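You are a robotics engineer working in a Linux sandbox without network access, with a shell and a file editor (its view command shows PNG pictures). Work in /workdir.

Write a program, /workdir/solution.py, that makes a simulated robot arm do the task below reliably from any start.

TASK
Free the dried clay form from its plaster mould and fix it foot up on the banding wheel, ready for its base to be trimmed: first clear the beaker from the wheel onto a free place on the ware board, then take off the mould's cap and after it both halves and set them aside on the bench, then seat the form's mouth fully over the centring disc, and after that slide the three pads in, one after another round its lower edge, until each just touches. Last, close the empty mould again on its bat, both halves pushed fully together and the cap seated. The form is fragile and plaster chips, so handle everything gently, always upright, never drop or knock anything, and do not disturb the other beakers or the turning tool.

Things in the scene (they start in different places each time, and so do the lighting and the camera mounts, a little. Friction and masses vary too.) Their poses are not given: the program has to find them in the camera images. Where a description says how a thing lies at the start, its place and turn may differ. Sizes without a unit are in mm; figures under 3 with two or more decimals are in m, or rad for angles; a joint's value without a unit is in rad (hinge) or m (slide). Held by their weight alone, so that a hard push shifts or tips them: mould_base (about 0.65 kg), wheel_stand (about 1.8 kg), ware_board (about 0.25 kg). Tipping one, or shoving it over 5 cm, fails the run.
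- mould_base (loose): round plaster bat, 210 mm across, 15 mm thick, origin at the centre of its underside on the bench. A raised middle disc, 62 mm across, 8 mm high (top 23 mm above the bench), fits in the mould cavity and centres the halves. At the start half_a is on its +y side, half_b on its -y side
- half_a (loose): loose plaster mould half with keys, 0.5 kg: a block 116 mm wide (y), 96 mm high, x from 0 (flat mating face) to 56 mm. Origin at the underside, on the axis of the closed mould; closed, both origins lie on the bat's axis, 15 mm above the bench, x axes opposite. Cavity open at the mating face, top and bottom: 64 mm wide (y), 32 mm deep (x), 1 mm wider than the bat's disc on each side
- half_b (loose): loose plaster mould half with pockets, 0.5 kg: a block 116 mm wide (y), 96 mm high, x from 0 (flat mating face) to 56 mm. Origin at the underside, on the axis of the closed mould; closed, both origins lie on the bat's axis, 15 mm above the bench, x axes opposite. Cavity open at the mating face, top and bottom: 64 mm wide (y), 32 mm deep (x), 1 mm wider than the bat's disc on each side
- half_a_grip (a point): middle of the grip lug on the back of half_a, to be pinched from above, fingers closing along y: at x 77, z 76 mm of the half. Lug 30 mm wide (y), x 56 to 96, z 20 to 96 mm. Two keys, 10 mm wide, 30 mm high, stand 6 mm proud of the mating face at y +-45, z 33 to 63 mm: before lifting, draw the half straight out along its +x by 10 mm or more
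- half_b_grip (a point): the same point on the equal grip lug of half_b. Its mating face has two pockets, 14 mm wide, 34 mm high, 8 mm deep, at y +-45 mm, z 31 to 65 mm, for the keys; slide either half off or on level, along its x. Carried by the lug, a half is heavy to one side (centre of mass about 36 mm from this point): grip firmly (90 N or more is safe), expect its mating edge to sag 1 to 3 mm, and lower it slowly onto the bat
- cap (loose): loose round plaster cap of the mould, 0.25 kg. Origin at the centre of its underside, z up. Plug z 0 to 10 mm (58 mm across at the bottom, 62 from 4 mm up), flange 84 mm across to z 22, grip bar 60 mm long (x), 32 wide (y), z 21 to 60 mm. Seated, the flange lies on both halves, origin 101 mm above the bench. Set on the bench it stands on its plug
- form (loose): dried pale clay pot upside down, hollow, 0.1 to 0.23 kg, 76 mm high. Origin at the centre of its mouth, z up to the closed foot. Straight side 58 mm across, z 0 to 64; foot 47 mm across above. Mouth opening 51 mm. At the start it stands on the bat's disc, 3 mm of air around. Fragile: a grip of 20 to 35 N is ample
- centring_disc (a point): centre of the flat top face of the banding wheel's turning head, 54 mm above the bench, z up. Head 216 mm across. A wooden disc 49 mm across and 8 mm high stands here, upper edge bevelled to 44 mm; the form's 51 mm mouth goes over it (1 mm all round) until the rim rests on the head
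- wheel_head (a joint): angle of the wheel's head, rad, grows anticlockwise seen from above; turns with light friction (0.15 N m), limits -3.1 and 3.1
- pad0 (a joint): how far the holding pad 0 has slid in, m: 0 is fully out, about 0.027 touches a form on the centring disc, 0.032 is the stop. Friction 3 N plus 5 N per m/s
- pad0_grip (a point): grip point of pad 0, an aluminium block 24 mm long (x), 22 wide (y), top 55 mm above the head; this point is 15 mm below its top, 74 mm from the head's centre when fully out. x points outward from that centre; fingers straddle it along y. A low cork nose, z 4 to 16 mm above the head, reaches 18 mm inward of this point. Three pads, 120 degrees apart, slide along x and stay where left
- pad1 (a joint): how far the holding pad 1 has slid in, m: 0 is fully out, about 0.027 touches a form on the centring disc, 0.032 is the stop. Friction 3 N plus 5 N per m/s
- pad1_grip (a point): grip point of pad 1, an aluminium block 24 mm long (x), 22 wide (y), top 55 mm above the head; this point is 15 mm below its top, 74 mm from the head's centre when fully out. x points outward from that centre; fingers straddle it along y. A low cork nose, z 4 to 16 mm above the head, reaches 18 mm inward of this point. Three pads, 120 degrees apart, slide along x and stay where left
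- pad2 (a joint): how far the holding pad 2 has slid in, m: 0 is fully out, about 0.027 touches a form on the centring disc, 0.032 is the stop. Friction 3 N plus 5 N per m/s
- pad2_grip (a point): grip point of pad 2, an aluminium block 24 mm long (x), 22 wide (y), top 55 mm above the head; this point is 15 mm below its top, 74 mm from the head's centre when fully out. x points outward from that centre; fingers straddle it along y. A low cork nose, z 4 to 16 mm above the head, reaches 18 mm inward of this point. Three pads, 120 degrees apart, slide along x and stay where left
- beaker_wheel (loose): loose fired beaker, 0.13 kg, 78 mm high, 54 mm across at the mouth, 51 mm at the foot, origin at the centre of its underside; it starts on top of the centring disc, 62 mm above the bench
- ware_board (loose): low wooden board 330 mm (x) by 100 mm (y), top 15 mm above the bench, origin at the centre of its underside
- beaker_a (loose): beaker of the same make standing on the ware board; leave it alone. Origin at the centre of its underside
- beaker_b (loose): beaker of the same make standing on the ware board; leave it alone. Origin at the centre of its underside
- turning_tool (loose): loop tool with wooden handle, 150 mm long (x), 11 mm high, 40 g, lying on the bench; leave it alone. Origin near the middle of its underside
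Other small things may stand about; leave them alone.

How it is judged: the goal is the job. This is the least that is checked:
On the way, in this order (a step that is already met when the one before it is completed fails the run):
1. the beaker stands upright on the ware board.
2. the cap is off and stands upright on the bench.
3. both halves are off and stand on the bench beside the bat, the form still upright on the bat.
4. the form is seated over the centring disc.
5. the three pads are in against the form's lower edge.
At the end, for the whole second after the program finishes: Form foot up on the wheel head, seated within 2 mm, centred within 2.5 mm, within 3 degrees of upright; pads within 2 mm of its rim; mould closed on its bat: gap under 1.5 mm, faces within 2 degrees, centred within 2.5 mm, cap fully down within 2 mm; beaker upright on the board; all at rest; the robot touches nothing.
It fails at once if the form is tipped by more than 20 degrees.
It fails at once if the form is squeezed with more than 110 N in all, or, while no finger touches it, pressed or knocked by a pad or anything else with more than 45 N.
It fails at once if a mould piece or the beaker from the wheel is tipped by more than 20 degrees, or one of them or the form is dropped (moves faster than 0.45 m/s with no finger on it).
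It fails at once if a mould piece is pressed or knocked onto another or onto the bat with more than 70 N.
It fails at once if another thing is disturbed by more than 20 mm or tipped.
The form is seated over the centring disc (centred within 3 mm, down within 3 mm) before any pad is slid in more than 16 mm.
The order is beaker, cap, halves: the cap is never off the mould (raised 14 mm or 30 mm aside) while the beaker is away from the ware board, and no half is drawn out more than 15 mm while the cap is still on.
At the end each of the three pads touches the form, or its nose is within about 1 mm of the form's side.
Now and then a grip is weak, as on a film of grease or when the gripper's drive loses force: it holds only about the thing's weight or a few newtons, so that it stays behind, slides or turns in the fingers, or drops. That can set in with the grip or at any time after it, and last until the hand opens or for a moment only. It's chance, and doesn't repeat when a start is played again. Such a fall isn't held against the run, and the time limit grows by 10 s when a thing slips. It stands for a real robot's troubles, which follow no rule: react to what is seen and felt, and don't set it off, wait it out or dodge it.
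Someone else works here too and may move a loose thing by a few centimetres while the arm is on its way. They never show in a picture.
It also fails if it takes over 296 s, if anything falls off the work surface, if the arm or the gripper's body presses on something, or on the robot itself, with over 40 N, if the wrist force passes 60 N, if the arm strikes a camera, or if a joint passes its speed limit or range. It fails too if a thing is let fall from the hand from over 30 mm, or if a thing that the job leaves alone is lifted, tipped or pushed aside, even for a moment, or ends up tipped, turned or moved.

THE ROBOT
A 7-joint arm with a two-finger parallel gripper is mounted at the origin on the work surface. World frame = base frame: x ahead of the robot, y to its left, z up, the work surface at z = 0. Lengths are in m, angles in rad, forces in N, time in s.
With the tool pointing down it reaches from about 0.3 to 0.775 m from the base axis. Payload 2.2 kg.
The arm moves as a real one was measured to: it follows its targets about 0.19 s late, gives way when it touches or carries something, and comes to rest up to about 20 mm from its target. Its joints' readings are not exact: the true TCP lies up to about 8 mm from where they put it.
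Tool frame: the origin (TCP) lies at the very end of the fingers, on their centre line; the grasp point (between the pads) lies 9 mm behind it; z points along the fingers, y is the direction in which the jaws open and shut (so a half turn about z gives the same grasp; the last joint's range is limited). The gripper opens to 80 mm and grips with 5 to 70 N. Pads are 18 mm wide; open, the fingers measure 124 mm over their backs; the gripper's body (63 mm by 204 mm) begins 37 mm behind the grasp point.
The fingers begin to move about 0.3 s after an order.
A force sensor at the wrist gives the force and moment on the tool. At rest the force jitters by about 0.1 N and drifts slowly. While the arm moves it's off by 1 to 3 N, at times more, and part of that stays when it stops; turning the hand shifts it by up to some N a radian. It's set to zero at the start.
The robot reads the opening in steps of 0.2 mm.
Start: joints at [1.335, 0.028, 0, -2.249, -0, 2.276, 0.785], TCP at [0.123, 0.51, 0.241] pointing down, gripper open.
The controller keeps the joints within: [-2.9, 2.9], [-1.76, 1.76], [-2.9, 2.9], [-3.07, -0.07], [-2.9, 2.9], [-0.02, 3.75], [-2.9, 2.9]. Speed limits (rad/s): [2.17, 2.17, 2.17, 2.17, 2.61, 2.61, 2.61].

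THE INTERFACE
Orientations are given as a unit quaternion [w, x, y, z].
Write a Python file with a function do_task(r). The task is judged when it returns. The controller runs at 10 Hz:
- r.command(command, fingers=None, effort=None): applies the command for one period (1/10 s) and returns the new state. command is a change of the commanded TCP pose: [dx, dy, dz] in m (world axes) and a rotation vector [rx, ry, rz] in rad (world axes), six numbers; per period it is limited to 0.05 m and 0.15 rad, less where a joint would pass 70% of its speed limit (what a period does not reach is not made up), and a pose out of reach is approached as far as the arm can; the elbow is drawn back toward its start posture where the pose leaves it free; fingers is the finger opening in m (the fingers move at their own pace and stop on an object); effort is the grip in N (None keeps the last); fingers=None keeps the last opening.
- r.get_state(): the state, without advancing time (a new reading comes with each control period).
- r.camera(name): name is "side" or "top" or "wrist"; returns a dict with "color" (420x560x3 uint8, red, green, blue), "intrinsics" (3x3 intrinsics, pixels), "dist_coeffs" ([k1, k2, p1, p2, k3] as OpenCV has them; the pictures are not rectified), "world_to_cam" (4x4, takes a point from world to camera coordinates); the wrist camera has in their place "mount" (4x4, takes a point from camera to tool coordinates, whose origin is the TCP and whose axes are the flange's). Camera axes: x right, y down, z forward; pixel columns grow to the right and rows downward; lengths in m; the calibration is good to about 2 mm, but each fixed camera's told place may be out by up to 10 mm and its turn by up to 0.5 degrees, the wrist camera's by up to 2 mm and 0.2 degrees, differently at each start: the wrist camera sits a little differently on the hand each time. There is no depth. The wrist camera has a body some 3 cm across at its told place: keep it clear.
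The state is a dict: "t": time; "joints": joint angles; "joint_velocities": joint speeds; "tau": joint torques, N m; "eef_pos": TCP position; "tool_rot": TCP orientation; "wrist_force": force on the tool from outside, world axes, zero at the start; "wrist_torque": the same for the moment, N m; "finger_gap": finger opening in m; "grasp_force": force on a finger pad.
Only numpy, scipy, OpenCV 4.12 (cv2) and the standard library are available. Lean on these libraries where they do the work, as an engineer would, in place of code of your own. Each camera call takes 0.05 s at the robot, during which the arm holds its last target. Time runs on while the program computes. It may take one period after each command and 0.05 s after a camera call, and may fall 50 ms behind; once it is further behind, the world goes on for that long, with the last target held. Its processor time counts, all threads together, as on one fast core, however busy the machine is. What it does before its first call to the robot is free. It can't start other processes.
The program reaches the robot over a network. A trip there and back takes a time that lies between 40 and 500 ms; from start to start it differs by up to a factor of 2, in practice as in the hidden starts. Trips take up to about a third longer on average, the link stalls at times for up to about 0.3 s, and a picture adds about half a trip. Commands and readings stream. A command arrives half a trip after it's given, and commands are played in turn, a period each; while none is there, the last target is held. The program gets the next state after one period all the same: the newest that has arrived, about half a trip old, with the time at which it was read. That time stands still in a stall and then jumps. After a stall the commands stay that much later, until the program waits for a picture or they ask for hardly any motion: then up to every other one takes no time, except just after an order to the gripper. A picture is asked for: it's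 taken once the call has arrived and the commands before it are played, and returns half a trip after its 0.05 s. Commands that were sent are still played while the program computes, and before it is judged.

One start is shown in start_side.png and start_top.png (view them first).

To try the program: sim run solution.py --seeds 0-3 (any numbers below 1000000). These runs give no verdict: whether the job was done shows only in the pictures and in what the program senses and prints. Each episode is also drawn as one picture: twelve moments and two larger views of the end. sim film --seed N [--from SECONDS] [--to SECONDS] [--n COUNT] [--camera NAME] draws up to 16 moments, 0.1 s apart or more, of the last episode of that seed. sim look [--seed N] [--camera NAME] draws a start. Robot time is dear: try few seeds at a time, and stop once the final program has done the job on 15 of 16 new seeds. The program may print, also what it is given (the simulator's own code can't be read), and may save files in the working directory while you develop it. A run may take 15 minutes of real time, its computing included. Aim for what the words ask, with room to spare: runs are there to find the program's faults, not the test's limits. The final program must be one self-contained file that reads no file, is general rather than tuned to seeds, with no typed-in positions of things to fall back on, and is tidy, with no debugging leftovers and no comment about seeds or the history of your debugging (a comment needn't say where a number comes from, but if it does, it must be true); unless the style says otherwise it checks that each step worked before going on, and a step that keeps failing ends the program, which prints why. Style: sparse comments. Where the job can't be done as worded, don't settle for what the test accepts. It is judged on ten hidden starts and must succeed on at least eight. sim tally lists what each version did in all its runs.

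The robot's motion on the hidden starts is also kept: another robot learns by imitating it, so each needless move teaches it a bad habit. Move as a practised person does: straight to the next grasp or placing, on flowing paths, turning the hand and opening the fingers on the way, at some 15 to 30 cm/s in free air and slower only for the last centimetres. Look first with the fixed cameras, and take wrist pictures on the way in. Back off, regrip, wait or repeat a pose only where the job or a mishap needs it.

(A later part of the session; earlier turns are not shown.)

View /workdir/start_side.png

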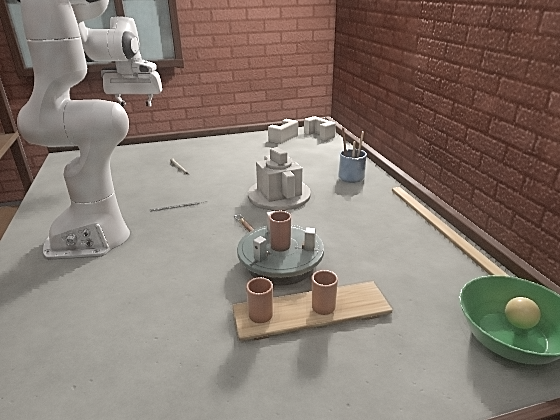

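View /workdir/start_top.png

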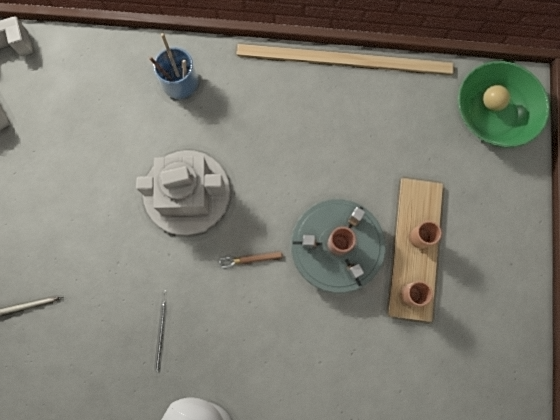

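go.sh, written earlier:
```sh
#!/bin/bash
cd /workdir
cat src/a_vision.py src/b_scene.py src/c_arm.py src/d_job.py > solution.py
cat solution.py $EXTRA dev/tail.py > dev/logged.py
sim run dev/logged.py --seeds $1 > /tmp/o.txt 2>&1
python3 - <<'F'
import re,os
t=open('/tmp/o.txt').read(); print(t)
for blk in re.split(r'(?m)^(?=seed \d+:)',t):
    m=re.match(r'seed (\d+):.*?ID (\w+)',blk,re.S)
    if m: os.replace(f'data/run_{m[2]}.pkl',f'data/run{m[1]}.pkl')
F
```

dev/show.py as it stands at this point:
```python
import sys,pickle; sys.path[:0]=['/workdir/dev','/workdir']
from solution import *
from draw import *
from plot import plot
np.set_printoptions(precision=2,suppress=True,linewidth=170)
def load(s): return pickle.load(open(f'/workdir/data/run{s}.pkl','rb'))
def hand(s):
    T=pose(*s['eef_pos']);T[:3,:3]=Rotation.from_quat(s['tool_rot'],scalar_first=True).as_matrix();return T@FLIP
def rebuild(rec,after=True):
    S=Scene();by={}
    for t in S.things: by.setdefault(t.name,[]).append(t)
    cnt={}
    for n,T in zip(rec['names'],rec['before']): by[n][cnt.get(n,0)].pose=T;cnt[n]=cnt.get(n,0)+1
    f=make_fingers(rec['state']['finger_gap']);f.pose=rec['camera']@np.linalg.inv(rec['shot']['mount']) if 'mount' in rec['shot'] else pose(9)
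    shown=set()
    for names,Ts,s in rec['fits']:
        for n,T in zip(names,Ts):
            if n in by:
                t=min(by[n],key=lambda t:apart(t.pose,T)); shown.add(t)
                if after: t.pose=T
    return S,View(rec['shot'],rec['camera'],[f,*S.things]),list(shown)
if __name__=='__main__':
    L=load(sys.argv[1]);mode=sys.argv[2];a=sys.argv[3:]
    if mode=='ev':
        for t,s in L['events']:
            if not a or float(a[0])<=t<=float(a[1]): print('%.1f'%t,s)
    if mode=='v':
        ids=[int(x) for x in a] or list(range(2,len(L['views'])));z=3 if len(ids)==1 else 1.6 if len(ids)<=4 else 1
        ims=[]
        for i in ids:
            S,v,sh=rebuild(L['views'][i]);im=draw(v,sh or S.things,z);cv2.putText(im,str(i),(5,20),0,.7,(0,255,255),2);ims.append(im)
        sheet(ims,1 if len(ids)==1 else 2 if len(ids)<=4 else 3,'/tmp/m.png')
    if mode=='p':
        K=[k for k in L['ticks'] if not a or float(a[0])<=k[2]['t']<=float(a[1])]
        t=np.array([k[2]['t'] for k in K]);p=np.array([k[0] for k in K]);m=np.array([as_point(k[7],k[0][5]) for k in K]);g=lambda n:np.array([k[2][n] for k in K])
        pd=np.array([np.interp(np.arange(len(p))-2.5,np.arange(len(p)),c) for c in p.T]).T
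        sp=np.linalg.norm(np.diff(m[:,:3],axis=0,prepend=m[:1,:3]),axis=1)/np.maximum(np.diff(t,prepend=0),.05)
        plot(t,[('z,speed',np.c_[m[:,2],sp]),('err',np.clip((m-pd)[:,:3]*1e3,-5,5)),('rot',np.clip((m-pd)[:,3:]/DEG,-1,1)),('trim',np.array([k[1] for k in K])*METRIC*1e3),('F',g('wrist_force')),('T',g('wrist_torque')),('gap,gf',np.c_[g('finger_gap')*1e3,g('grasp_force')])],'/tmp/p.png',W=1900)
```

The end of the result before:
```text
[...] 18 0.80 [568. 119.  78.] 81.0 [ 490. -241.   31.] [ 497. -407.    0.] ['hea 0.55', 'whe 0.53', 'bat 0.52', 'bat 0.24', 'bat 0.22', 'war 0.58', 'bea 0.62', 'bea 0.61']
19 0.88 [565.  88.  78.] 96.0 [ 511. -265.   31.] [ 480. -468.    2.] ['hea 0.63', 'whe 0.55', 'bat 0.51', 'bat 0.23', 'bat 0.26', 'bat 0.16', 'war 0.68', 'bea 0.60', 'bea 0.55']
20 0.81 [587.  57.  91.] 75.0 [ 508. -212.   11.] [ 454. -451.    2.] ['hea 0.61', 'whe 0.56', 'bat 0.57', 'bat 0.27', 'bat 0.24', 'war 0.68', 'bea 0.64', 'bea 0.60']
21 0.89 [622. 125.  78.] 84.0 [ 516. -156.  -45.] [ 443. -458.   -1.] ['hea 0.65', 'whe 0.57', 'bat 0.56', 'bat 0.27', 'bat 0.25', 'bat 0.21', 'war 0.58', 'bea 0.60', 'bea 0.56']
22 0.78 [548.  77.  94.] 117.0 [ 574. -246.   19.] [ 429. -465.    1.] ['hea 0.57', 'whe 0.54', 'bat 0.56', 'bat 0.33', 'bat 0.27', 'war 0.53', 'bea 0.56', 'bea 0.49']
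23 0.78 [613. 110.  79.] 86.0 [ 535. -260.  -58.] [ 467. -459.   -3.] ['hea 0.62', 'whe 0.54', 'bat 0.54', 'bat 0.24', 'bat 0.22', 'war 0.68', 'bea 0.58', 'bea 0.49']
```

```bash
cd /workdir && cat > dev/sum.sh <<'E'
#!/bin/bash
for s in "$@"; do echo "== $s"; python3 dev/show.py $s ev | grep -E "CHECK|CLOSED|PRINT|touch_down" | sed -e 's/CHECK //' | tr '\n' ';' | sed -e 's/  */ /g'; echo; done
E
chmod +x dev/sum.sh; dev/go.sh 14,17,21,11 | grep -v drawn; dev/sum.sh 14 17 21 11
```

```text
seed 14: ran (11.51 s, 1.1 s of it while the program computed)
  peaks (forces smoothed over 0.04 s; joint_speed as a share of its limit): {'wrist_N': 1.94, 'joint_speed': 0.32}
  printed:
    10.0 Stopped: there is no free place within reach on the ware board
    job time 10.0
    ID cb1885
seed 17: ran (101.56 s, 3.68 s of it while the program computed)
  peaks (forces smoothed over 0.04 s; joint_speed as a share of its limit): {'wrist_N': 8.35, 'joint_speed': 0.45}
  printed:
    job time 97.6
    FINAL gap 0.2 lat -0.3 ang -0.8 off a 0.8 b 0.8 cap dz -0.4
    AUDIT form off 1.0 dz 0.1 tilt 0.3 pad gaps [5.6, -0.2, -0.0]
    ID 559849
seed 21: ran (101.25 s, 3.56 s of it while the program computed)
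  peaks (forces smoothed over 0.04 s; joint_speed as a share of its limit): {'wrist_N': 6.96, 'joint_speed': 0.39}
  printed:
    64.5 the grip on the half a has gone weak
    job time 97.2
    FINAL gap 0.3 lat -0.3 ang -1.3 off a 1.3 b 1.2 cap dz -0.9
    AUDIT form off 0.8 dz -0.1 tilt 0.4 pad gaps [-0.4, 0.4, 1.1]
    ID 94e5f6
seed 11: ran (100.71 s, 3.55 s of it while the program computed)
  peaks (forces smoothed over 0.04 s; joint_speed as a share of its limit): {'wrist_N': 7.66, 'joint_speed': 0.46}
  printed:
    85.6 the grip on the cap has gone weak
    job time 96.6
    FINAL gap -0.1 lat -0.0 ang -0.2 off a 0.6 b 0.6 cap dz -0.4
    AUDIT form off 0.8 dz -0.1 tilt 0.6 pad gaps [-0.0, -0.0, -2.9]
    ID 05e7ab
4 run

== 14
10.0 PRINT Stopped: there is no free place within reach on the ware board;
== 17
12.0 touch_down -> -0.7 mm;12.6 beaker_is_on_board beaker [-13.8 -1.4 14.8] tilt 0.3;21.5 touch_down -> -2.1 mm;22.1 is_aside cap [ 99.7 172.5 -1.4] tilt 0.3;29.0 touch_down -> 0.5 mm;29.8 is_aside half a [137. 1.8 1.4] tilt 0.2;38.1 touch_down -> -0.3 mm;38.7 is_aside half b [-268.3 193. -0.3] tilt 0.7;49.5 touch_down -> 2.4 mm;50.1 form_is_seated form [ 0.2 -0.2 55.4] tilt 0.4;53.8 pad 0 from 2.7: short -0.7 lat 0.5 z 1.0;57.9 pad 2 from 0.4: short 0.6 lat -0.0 z -0.6;61.9 pad 1 from 0.6: short 0.9 lat 0.7 z -0.9;70.5 touch_down -> 0.9 mm;82.7 touch_down -> 0.4 mm;86.1 CLOSED? gap -0.0 lat 0.9 ang 0.2 a [-0.4 -0.4 15. ] b [-0.4 0.5 15.5];86.1 CLOSED? gap -0.0 lat 0.9 ang 0.2 a [-0.4 -0.4 15. ] b [-0.4 0.5 15.5];95.1 touch_down -> -0.3 mm;95.9 cap_is_seated cap [ 0.7 -0.5 100.5] tilt 0.5;95.9 CLOSED? gap 0.1 lat -0.1 ang 0.2 a [ 0.5 -0.4 15.1] b [ 0.4 -0.5 15. ];95.9 cap_is_seated cap [ 0.7 -0.5 100.5] tilt 0.5;97.6 CLOSED? gap 0.2 lat -0.3 ang -0.8 a [ 0.7 -0.3 15. ] b [ 0.5 -0.6 15. ];97.6 cap_is_seated cap [ 0.5 -0.2 100.6] tilt 0.8;
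== 21
11.2 touch_down -> 4.9 mm;11.8 beaker_is_on_board beaker [126.1 0.2 20.3] tilt 0.3;20.7 touch_down -> -2.0 mm;21.3 is_aside cap [126.9 153.1 -1.6] tilt 0.2;27.9 touch_down -> -0.6 mm;28.5 is_aside half a [134.3 19.2 1.3] tilt 0.5;35.9 touch_down -> 1.1 mm;36.5 is_aside half b [-181.3 -138.4 1.2] tilt 0.3;46.8 touch_down -> 1.4 mm;47.4 form_is_seated form [ 0. -0.1 55.1] tilt 0.5;51.0 pad 2 from 3.0: short -2.0 lat 0.7 z 1.7;55.0 pad 1 from 2.8: short 0.5 lat 1.0 z -0.7;58.8 pad 0 from 1.4: short 1.8 lat 0.9 z -2.0;64.5 PRINT the grip on the half a has gone weak;71.5 touch_down -> 0.1 mm;82.7 touch_down -> -3.8 mm;86.0 CLOSED? gap -0.0 lat 1.0 ang -0.5 a [ 1. -0.5 15. ] b [ 1.1 0.5 14.7];86.0 CLOSED? gap -0.0 lat 1.0 ang -0.5 a [ 1. -0.5 15. ] b [ 1.1 0.5 14.7];94.9 touch_down -> -0.8 mm;95.5 cap_is_seated cap [-0.8 -1.1 99.9] tilt 0.1;95.5 CLOSED? gap -0.0 lat 1.2 ang -0.9 a [ 1.1 -0.7 15. ] b [ 1.1 0.5 14.9];95.5 cap_is_seated cap [-0.8 -1.1 99.9] tilt 0.1;97.2 CLOSED? gap 0.3 lat -0.3 ang -1.3 a [ 1.2 -0.5 15. ] b [ 0.9 -0.8 15. ];97.2 cap_is_seated cap [ -0.8 -1.8 100. ] tilt 0.5;
== 11
11.3 touch_down -> 3.9 mm;11.9 beaker_is_on_board beaker [121.7 -1.1 18.8] tilt 0.7;20.1 touch_down -> -2.0 mm;20.7 is_aside cap [114.9 150.5 -0.9] tilt 0.2;27.2 touch_down -> 0.4 mm;27.8 is_aside half a [127.4 -6.4 1. ] tilt 0.4;35.1 touch_down -> 1.7 mm;35.7 is_aside half b [ -58.2 -175.5 1.5] tilt 0.8;45.9 touch_down -> 1.5 mm;46.6 form_is_seated form [ 0.4 0.4 54.9] tilt 0.5;50.4 pad 2 from 3.2: short -2.1 lat -0.2 z 2.5;54.5 pad 1 from -0.5: short 1.8 lat 1.5 z 0.5;58.4 pad 0 from 2.4: short 2.4 lat 1.0 z -1.8;67.4 touch_down -> 0.0 mm;77.9 touch_down -> 0.1 mm;80.8 CLOSED? gap 0.0 lat 0.3 ang 0.7 a [ 0.9 0.5 15. ] b [ 0.9 0.8 15.1];80.8 CLOSED? gap 0.0 lat 0.3 ang 0.7 a [ 0.9 0.5 15. ] b [ 0.9 0.8 15.1];85.6 PRINT the grip on the cap has gone weak;86.5 touch_down -> 1.6 mm;87.1 cap_is_seated cap [114.3 147.5 -1.9] tilt 0.3;87.1 CLOSED? gap 0.0 lat 0.3 ang 0.7 a [ 0.9 0.5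 15. ] b [ 0.9 0.8 15.1];94.3 touch_down -> 0.3 mm;94.9 cap_is_seated cap [ -0.2 -0.4 100.4] tilt 0.4;94.9 CLOSED? gap -0.4 lat 0.0 ang 0.2 a [ 0.4 0. 15. ] b [ 0.9 0.1 15.1];94.9 cap_is_seated cap [ -0.2 -0.4 100.4] tilt 0.4;96.6 CLOSED? gap -0.1 lat -0.0 ang -0.2 a [ 0.2 0.5 15. ] b [ 0.3 0.5 15. ];96.6 cap_is_seated cap [-1.000e-01 5.000e-01 1.006e+02] tilt 0.4;
```

```bash
cd /workdir && cat > /tmp/t8.py <<'E'
import sys; sys.path.insert(0,'/workdir/dev')
from show import *
ims=[]
for s in map(int,sys.argv[1:]):
    L=load(s)
    for i in (-2,-1):
        S,v,sh=rebuild(L['views'][i]); c=v.pixels(apply((S.wheel if i==-1 else S.bat).pose,UP*.1)).astype(int)
        im=np.pad(v.image[:,:,::-1],((200,200),(200,200),(0,0)))[c[1]+50:c[1]+350,c[0]+30:c[0]+370]
        im=cv2.resize(im,None,fx=1.45,fy=1.45,interpolation=cv2.INTER_CUBIC); cv2.putText(im,str(s),(5,20),0,.7,(0,255,255),2); ims.append(im)
sheet(ims,4,'/tmp/m.png')
E
python3 /tmp/t8.py 17 21 11; cp /tmp/m.png /tmp/m2.png;  python3 dev/show.py 14 v 0 3; python3 dev/show.py 14 ev;  python3 dev/show.py 21 ev 76 87
```

View /tmp/m2.png

View /tmp/m.png

```text
0.0 VIEW 0 v=[-1.  0.  1.  1. -1.  2.]
0.0   find head+beaker 0.68 [562.9 -158.4 -0.0 | -0.00 0.00 0.0] d=[15.4 -158.4 -0.0 | -0.00 0.00 -0.0]
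0.0   find wheel+pad 0+pad 1+pad 2 0.59 [562.6 -159.2 -0.0 | -0.00 0.00 17.1] d=[-0.3 -0.7 -0.0 | -0.00 -0.00 17.1]
0.0   find bat+half a+half b 0.53 [574.4 161.6 -0.0 | 0.00 -0.00 100.7] d=[1.9 1.6 -0.0 | 0.00 -0.00 10.7]
0.0   find bat+half a+half b 0.21 [558.9 84.3 0.0 | -0.00 0.00 90.0] d=[1.4 -0.7 0.0 | -0.00 0.00 0.0]
0.0   find bat+half a+half b 0.21 [485.4 -394.7 -0.0 | 0.00 -0.00 89.0] d=[-7.1 0.3 -0.0 | 0.00 -0.00 -1.0]
0.0   fit_from cap 0.50 [573.4 162.2 101.0 | 0.00 -0.00 88.5] d=[-1.1 0.6 -0.0 | 0.00 0.00 -12.2]
0.0   find ware b 0.68 [551.8 -436.6 0.0 | -0.00 -0.00 -1.0] d=[1.8 0.9 0.0 | -0.00 -0.00 -0.2]
0.0   find beaker 0.58 [570.1 -442.9 15.0 | -0.00 -0.00 -1.0] d=[18.4 -6.3 -0.0 | 0.00 0.00 0.0]
0.0   find beaker 0.57 [447.0 -439.3 15.0 | 0.00 -0.00 -1.0] d=[-104.8 -2.7 -0.0 | 0.00 0.00 0.0]
0.0 VIEW 1 v=[-1.  0.  1.  1. -1.  2.]
5.3 VIEW 2 v=[ 1.  4.  3.  5. -2.  8.]
5.3   find wheel 0.54 [562.6 -176.9 2.9 | -0.61 -0.02 18.2] d=[-0.0 -17.7 2.9 | -0.61 -0.01 1.1]
5.3   misread [ 0.39  0.12 -1.15]
5.3   find beaker 0.72 [561.1 -177.0 63.5 | -0.03 -0.10 0.0] d=[-1.4 -2.3 -1.2 | -0.03 -0.10 0.0]
6.9 pick -> [0.1 0.0 -54.4 | 0.00 0.00 0.0] gap 53.1
10.0 VIEW 3 v=[ 2.  2. -0.  5.  4. -5.]
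10.0   fit beaker 0.77 [508.7 -453.0 118.5 | -0.02 -0.26 35.4] d=[1.4 1.2 2.0 | 0.05 -0.07 0.0]
10.0   fit_from beaker 0.79 [508.8 -452.9 119.3 | -0.19 -0.03 35.4] d=[0.2 0.1 0.8 | -0.17 0.24 -0.0]
10.0 measure_in_hand -> [1.9 0.2 -52.5 | -0.00 -0.09 0.0] gap 53.1
10.0   find ware b 0.70 [551.8 -450.7 5.7 | -0.01 -0.01 -1.0] d=[0.1 3.7 2.9 | -0.01 -0.01 0.0]
10.0   find beaker 0.67 [567.5 -455.6 17.8 | -0.01 -0.01 -1.0] d=[-2.7 1.4 -2.9 | 0.00 -0.00 0.0]
10.0   find beaker 0.64 [459.1 -463.6 20.8 | -0.01 -0.01 -1.0] d=[12.1 -10.2 0.0 | -0.00 -0.00 -0.0]
10.0 PRINT Stopped: there is no free place within reach on the ware board
77.1 VIEW 22 v=[ 4.  1.  1.  3. -2.  5.]
77.1   find half b 0.71 [709.8 -94.6 3.8 | -0.12 0.15 -100.8] d=[-0.9 -0.5 -0.4 | -0.12 0.15 -0.3]
78.7 pick -> [74.1 0.0 -68.8 | 0.00 0.00 -180.0] gap 29.7
81.0 VIEW 23 v=[ 1.  1.  0.  0. -5. -4.]
81.0   fit half b 0.72 [606.3 75.4 45.7 | -0.46 0.12 -101.5] d=[0.1 0.6 0.4 | -0.45 0.04 -0.0]
81.0   fit_from half b 0.72 [606.3 75.4 45.8 | -0.49 0.13 -101.5] d=[0.0 -0.0 0.0 | -0.03 0.01 -0.0]
81.0 measure_in_hand -> [74.8 -0.0 -68.5 | -0.05 0.45 180.0] gap 29.7
81.0   find bat 0.43 [611.1 111.0 7.2 | -0.02 0.01 78.7] d=[-2.5 0.7 3.8 | -0.02 0.01 0.0]
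81.0   misread [ 0.76  0.5  -0.5 ]
82.7 touch_down -> -3.8 mm
82.9 VIEW 24 v=[-1.  1. -1. -4.  2.  5.]
82.9   fit half b 0.72 [608.7 95.2 18.7 | 0.04 -0.16 -101.6] d=[0.0 0.0 0.1 | -0.00 -0.04 -0.0]
82.9   fit_from half b 0.73 [608.7 95.3 18.7 | 0.07 -0.17 -101.6] d=[0.0 0.0 0.0 | 0.03 -0.01 -0.0]
82.9 measure_in_hand -> [74.8 -0.0 -68.4 | -0.09 0.44 180.0] gap 29.7
82.9   find bat 0.51 [610.5 111.8 7.9 | -0.01 -0.02 78.7] d=[-0.6 0.8 0.6 | -0.01 -0.02 -0.0]
82.9   misread [ 0.76  0.51 -0.5 ]
86.0 VIEW 25 v=[-1.  0. -1.  1.  3.  1.]
86.0   find bat+half b 0.59 [610.7 112.1 8.3 | 0.36 -0.08 78.3] d=[0.2 0.3 0.4 | 0.36 -0.08 -0.4]
86.0   misread [ 0.69  0.53 -0.5 ]
86.0   fit bat 0.35 [611.1 112.9 8.2 | 0.29 -0.07 78.3] d=[0.4 0.8 -0.0 | -0.00 0.00 0.0]
86.0   fit half b 0.36 [610.8 114.0 22.9 | 0.01 -0.00 -102.4] d=[-0.0 1.2 -0.3 | 0.01 -0.00 -0.4]
86.0 CLOSED? gap -0.0 lat 1.0 ang -0.5 a [ 1.  -0.5 15. ] b [ 1.1  0.5 14.7]
86.0 CLOSED? gap -0.0 lat 1.0 ang -0.5 a [ 1.  -0.5 15. ] b [ 1.1  0.5 14.7]
```

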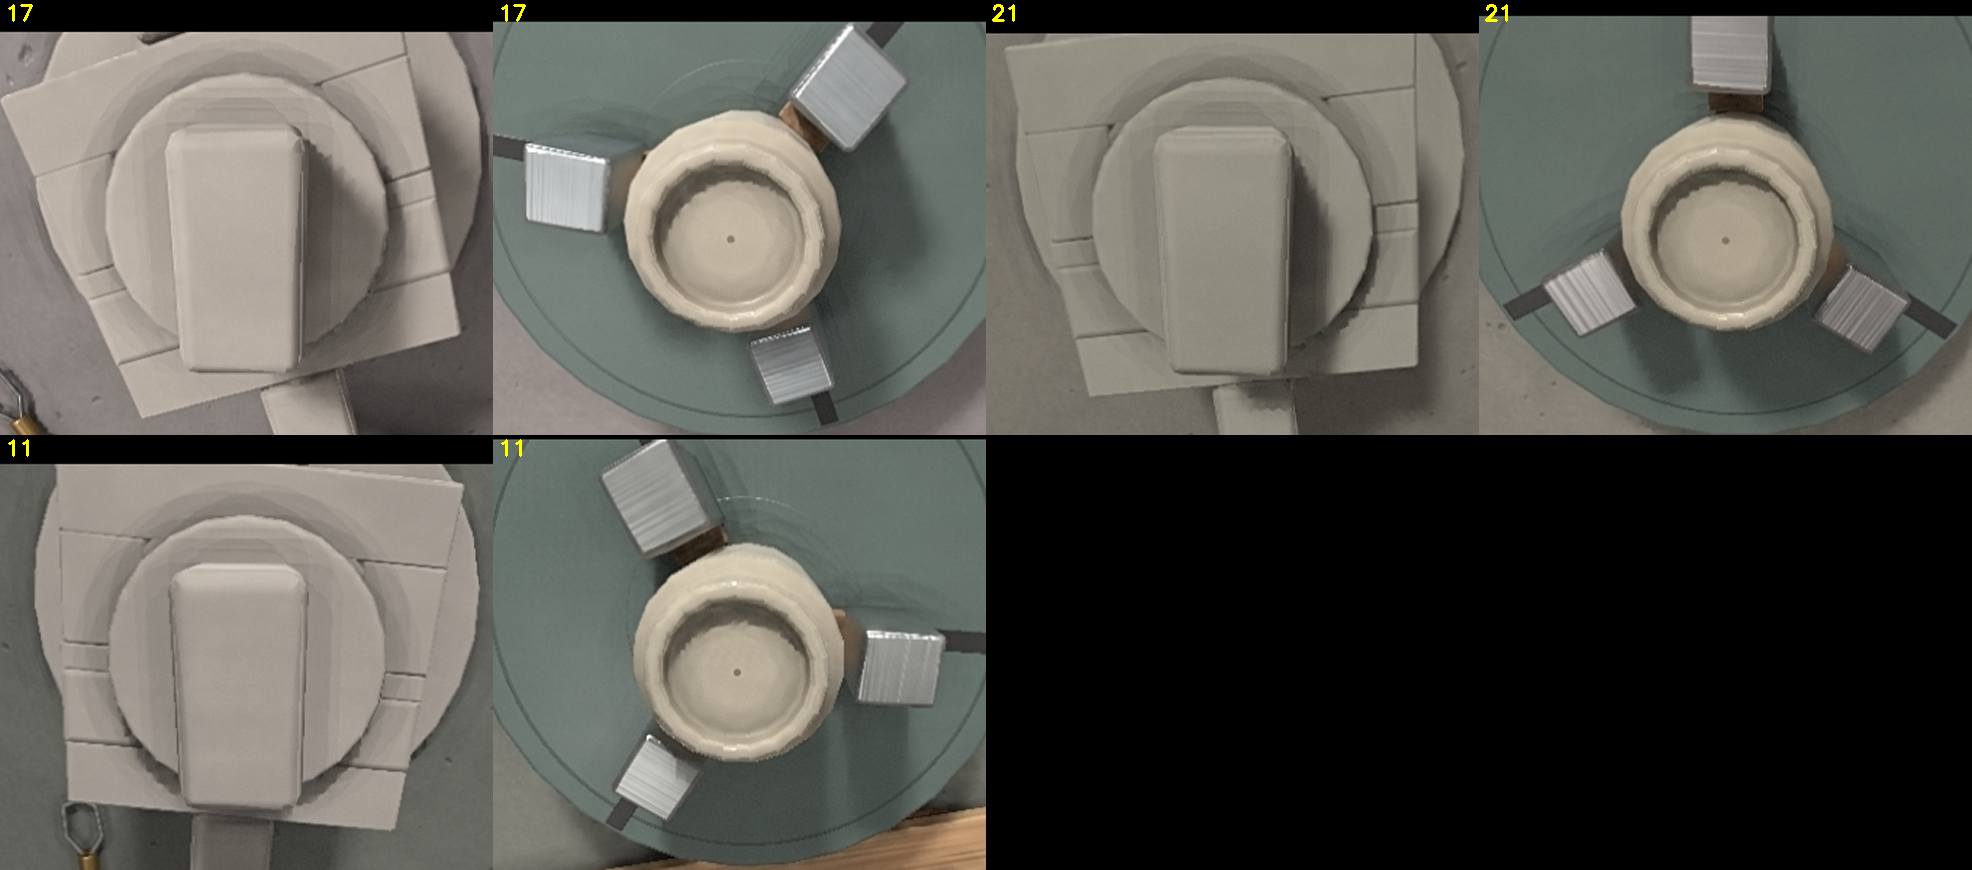

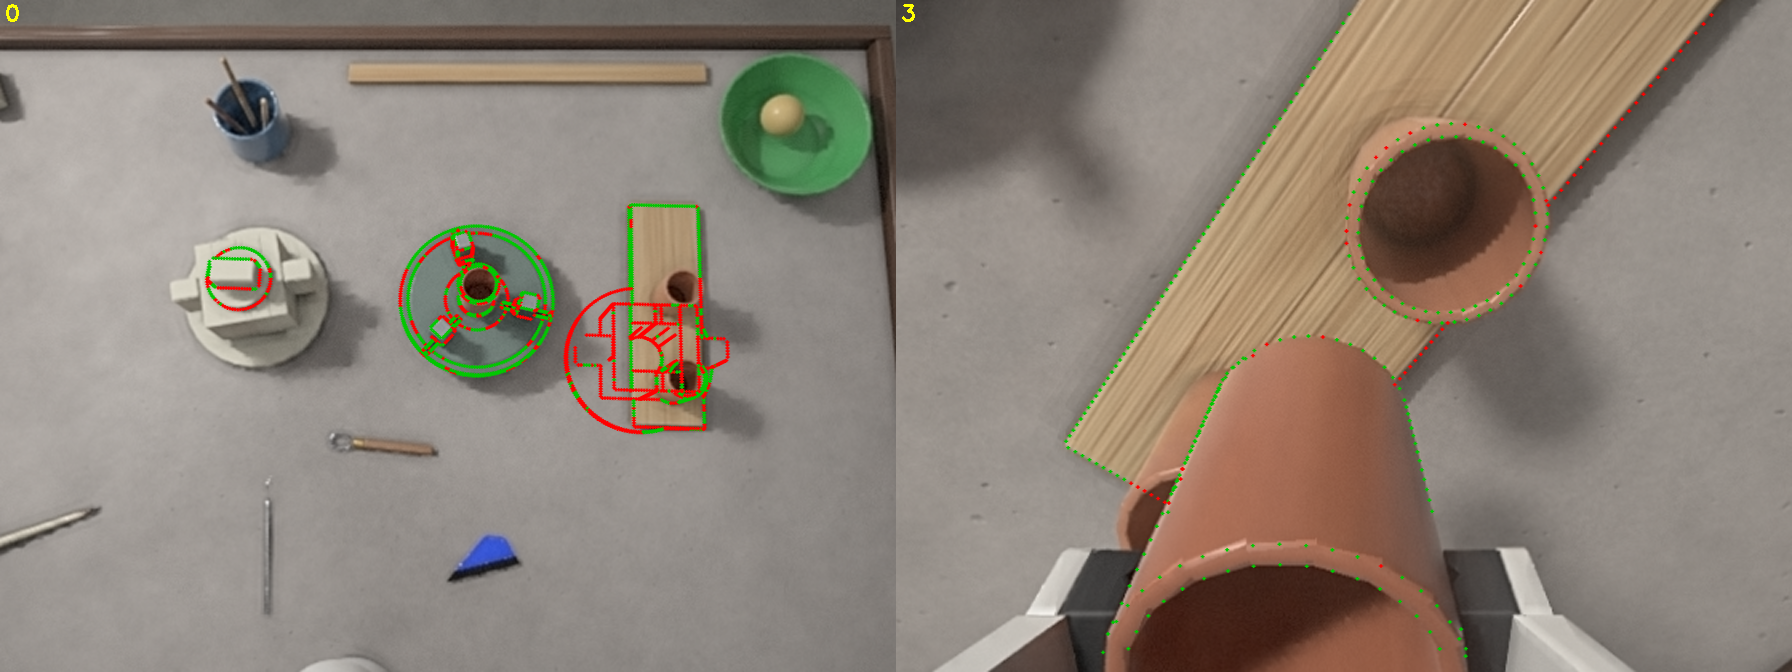

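```bash
cd /workdir && python3 dev/show.py 21 v 23 24 25 29; for s in 3 11 17 21; do python3 dev/show.py $s ev | grep -E "find (bat|wheel)" | awk '{printf "%s:%s ", $1, $0 ~ /wheel/ ? "W":"B"; match($0,/[0-9.]+ \[[^|]*/); printf "%s; ", substr($0,RSTART,RLENGTH)} END {print "\n"}'; done
```

View /tmp/m.png

```text
0.0:W 0.57 [545.4 -234.5 -0.0 ; 0.0:B 0.57 [486.5 107.9 -0.0 ; 5.3:W 0.51 [543.8 -236.1 2.3 ; 15.7:B 0.52 [489.9 109.1 2.0 ; 23.6:B 0.58 [490.4 111.1 2.2 ; 31.3:B 0.65 [487.8 110.7 1.8 ; 39.1:B 0.76 [489.2 110.5 1.5 ; 44.0:W 0.47 [543.6 -234.7 0.8 ; 45.6:W 0.47 [543.9 -233.9 1.9 ; 47.8:W 0.39 [544.4 -233.8 2.2 ; 75.0:B 0.79 [490.6 111.8 1.7 ; 76.7:B 0.83 [490.3 112.1 1.7 ; 79.2:B 0.79 [490.2 112.2 1.7 ; 86.1:B 0.77 [487.7 111.8 1.3 ; 87.9:B 0.54 [488.2 112.1 2.4 ; 91.0:B 0.59 [489.1 112.4 2.8 ; 93.1:B 0.54 [489.5 111.1 0.8 ; 96.0:B 0.84 [490.1 112.2 1.6 ; 98.6:B 0.76 [489.9 112.4 1.5 ; 113.5:B 0.58 [488.7 111.5 1.5 ; 116.2:B 0.49 [488.5 112.1 1.9 ; 117.9:B 0.44 [487.9 110.5 2.0 ; 120.8:W 0.53 [543.9 -233.2 2.2 ; 

0.0:W 0.57 [558.2 -252.9 -0.0 ; 0.0:B 0.60 [466.3 61.6 -0.0 ; 0.0:B 0.25 [496.3 76.2 -0.0 ; 0.0:B 0.20 [452.4 -90.5 0.0 ; 5.6:W 0.42 [568.3 -263.1 1.2 ; 15.3:B 0.54 [482.1 56.3 2.1 ; 22.8:B 0.62 [482.7 57.2 2.7 ; 30.3:B 0.64 [479.7 57.7 2.0 ; 38.0:B 0.76 [480.6 57.9 2.0 ; 42.7:W 0.61 [568.9 -261.4 2.8 ; 44.1:W 0.54 [569.3 -260.5 2.7 ; 46.6:W 0.39 [569.7 -260.6 3.1 ; 66.0:B 0.78 [482.4 58.4 2.5 ; 67.6:B 0.83 [482.1 58.7 2.5 ; 70.1:B 0.79 [481.4 58.8 2.2 ; 76.4:B 0.74 [479.2 59.6 2.5 ; 78.1:B 0.74 [479.4 59.8 3.0 ; 80.8:B 0.53 [479.4 59.8 3.1 ; 92.4:B 0.68 [480.9 57.9 2.3 ; 94.9:B 0.59 [480.4 58.5 2.8 ; 96.6:B 0.45 [479.9 57.1 2.2 ; 99.2:W 0.55 [567.2 -261.8 2.8 ; 

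0.0:W 0.57 [504.0 -214.2 -0.0 ; 0.0:B 0.56 [522.4 36.5 -0.0 ; 0.0:B 0.26 [554.0 33.9 -0.0 ; 0.0:B 0.26 [552.1 48.4 -0.0 ; 0.0:B 0.24 [564.4 9.0 -0.0 ; 0.0:B 0.23 [585.1 2.9 -0.0 ; 5.4:W 0.51 [516.1 -228.1 2.0 ; 16.2:B 0.51 [537.2 23.7 2.5 ; 24.5:B 0.59 [537.4 25.4 2.7 ; 32.3:B 0.65 [535.7 25.5 2.8 ; 41.9:B 0.78 [536.7 25.8 2.2 ; 46.3:W 0.55 [515.3 -226.8 2.0 ; 48.0:W 0.52 [516.2 -226.1 1.3 ; 50.1:W 0.45 [516.3 -225.8 2.5 ; 69.1:B 0.75 [537.2 27.0 2.3 ; 70.8:B 0.78 [537.2 27.2 2.6 ; 73.3:B 0.74 [536.8 27.2 2.4 ; 81.2:B 0.76 [536.1 27.1 2.8 ; 82.9:B 0.74 [536.0 27.3 2.9 ; 86.1:B 0.58 [536.1 27.9 2.7 ; 93.0:B 0.66 [536.2 26.2 3.0 ; 95.9:B 0.57 [536.1 27.3 2.8 ; 97.6:B 0.48 [536.1 27.4 3.1 ; 100.1:W 0.52 [516.3 -225.1 2.8 ; 

0.0:W 0.57 [515.9 -156.0 0.0 ; 0.0:B 0.56 [621.6 124.8 0.0 ; 0.0:B 0.27 [640.8 110.0 -0.0 ; 0.0:B 0.25 [648.7 127.2 0.0 ; 0.0:B 0.21 [668.8 139.4 -0.0 ; 5.2:W 0.41 [506.0 -170.8 2.5 ; 15.5:B 0.48 [613.6 107.2 3.5 ; 23.4:B 0.61 [614.1 109.1 3.3 ; 31.0:B 0.61 [609.7 111.1 3.0 ; 39.1:B 0.76 [611.6 109.8 3.3 ; 44.0:W 0.57 [503.9 -168.2 2.1 ; 45.5:W 0.51 [504.9 -166.9 2.1 ; 47.4:W 0.37 [505.2 -166.6 2.6 ; 70.1:B 0.69 [614.8 109.8 4.2 ; 71.8:B 0.77 [614.2 110.1 3.8 ; 74.3:B 0.72 [613.7 110.2 3.4 ; 81.0:B 0.43 [611.1 111.0 7.2 ; 82.9:B 0.51 [610.5 111.8 7.9 ; 86.0:B 0.59 [610.7 112.1 8.3 ; 93.1:B 0.59 [611.5 109.2 3.6 ; 95.5:B 0.52 [611.2 110.4 3.3 ; 97.2:B 0.46 [610.1 110.0 3.0 ; 99.8:W 0.52 [503.4 -167.0 2.3 ;
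```

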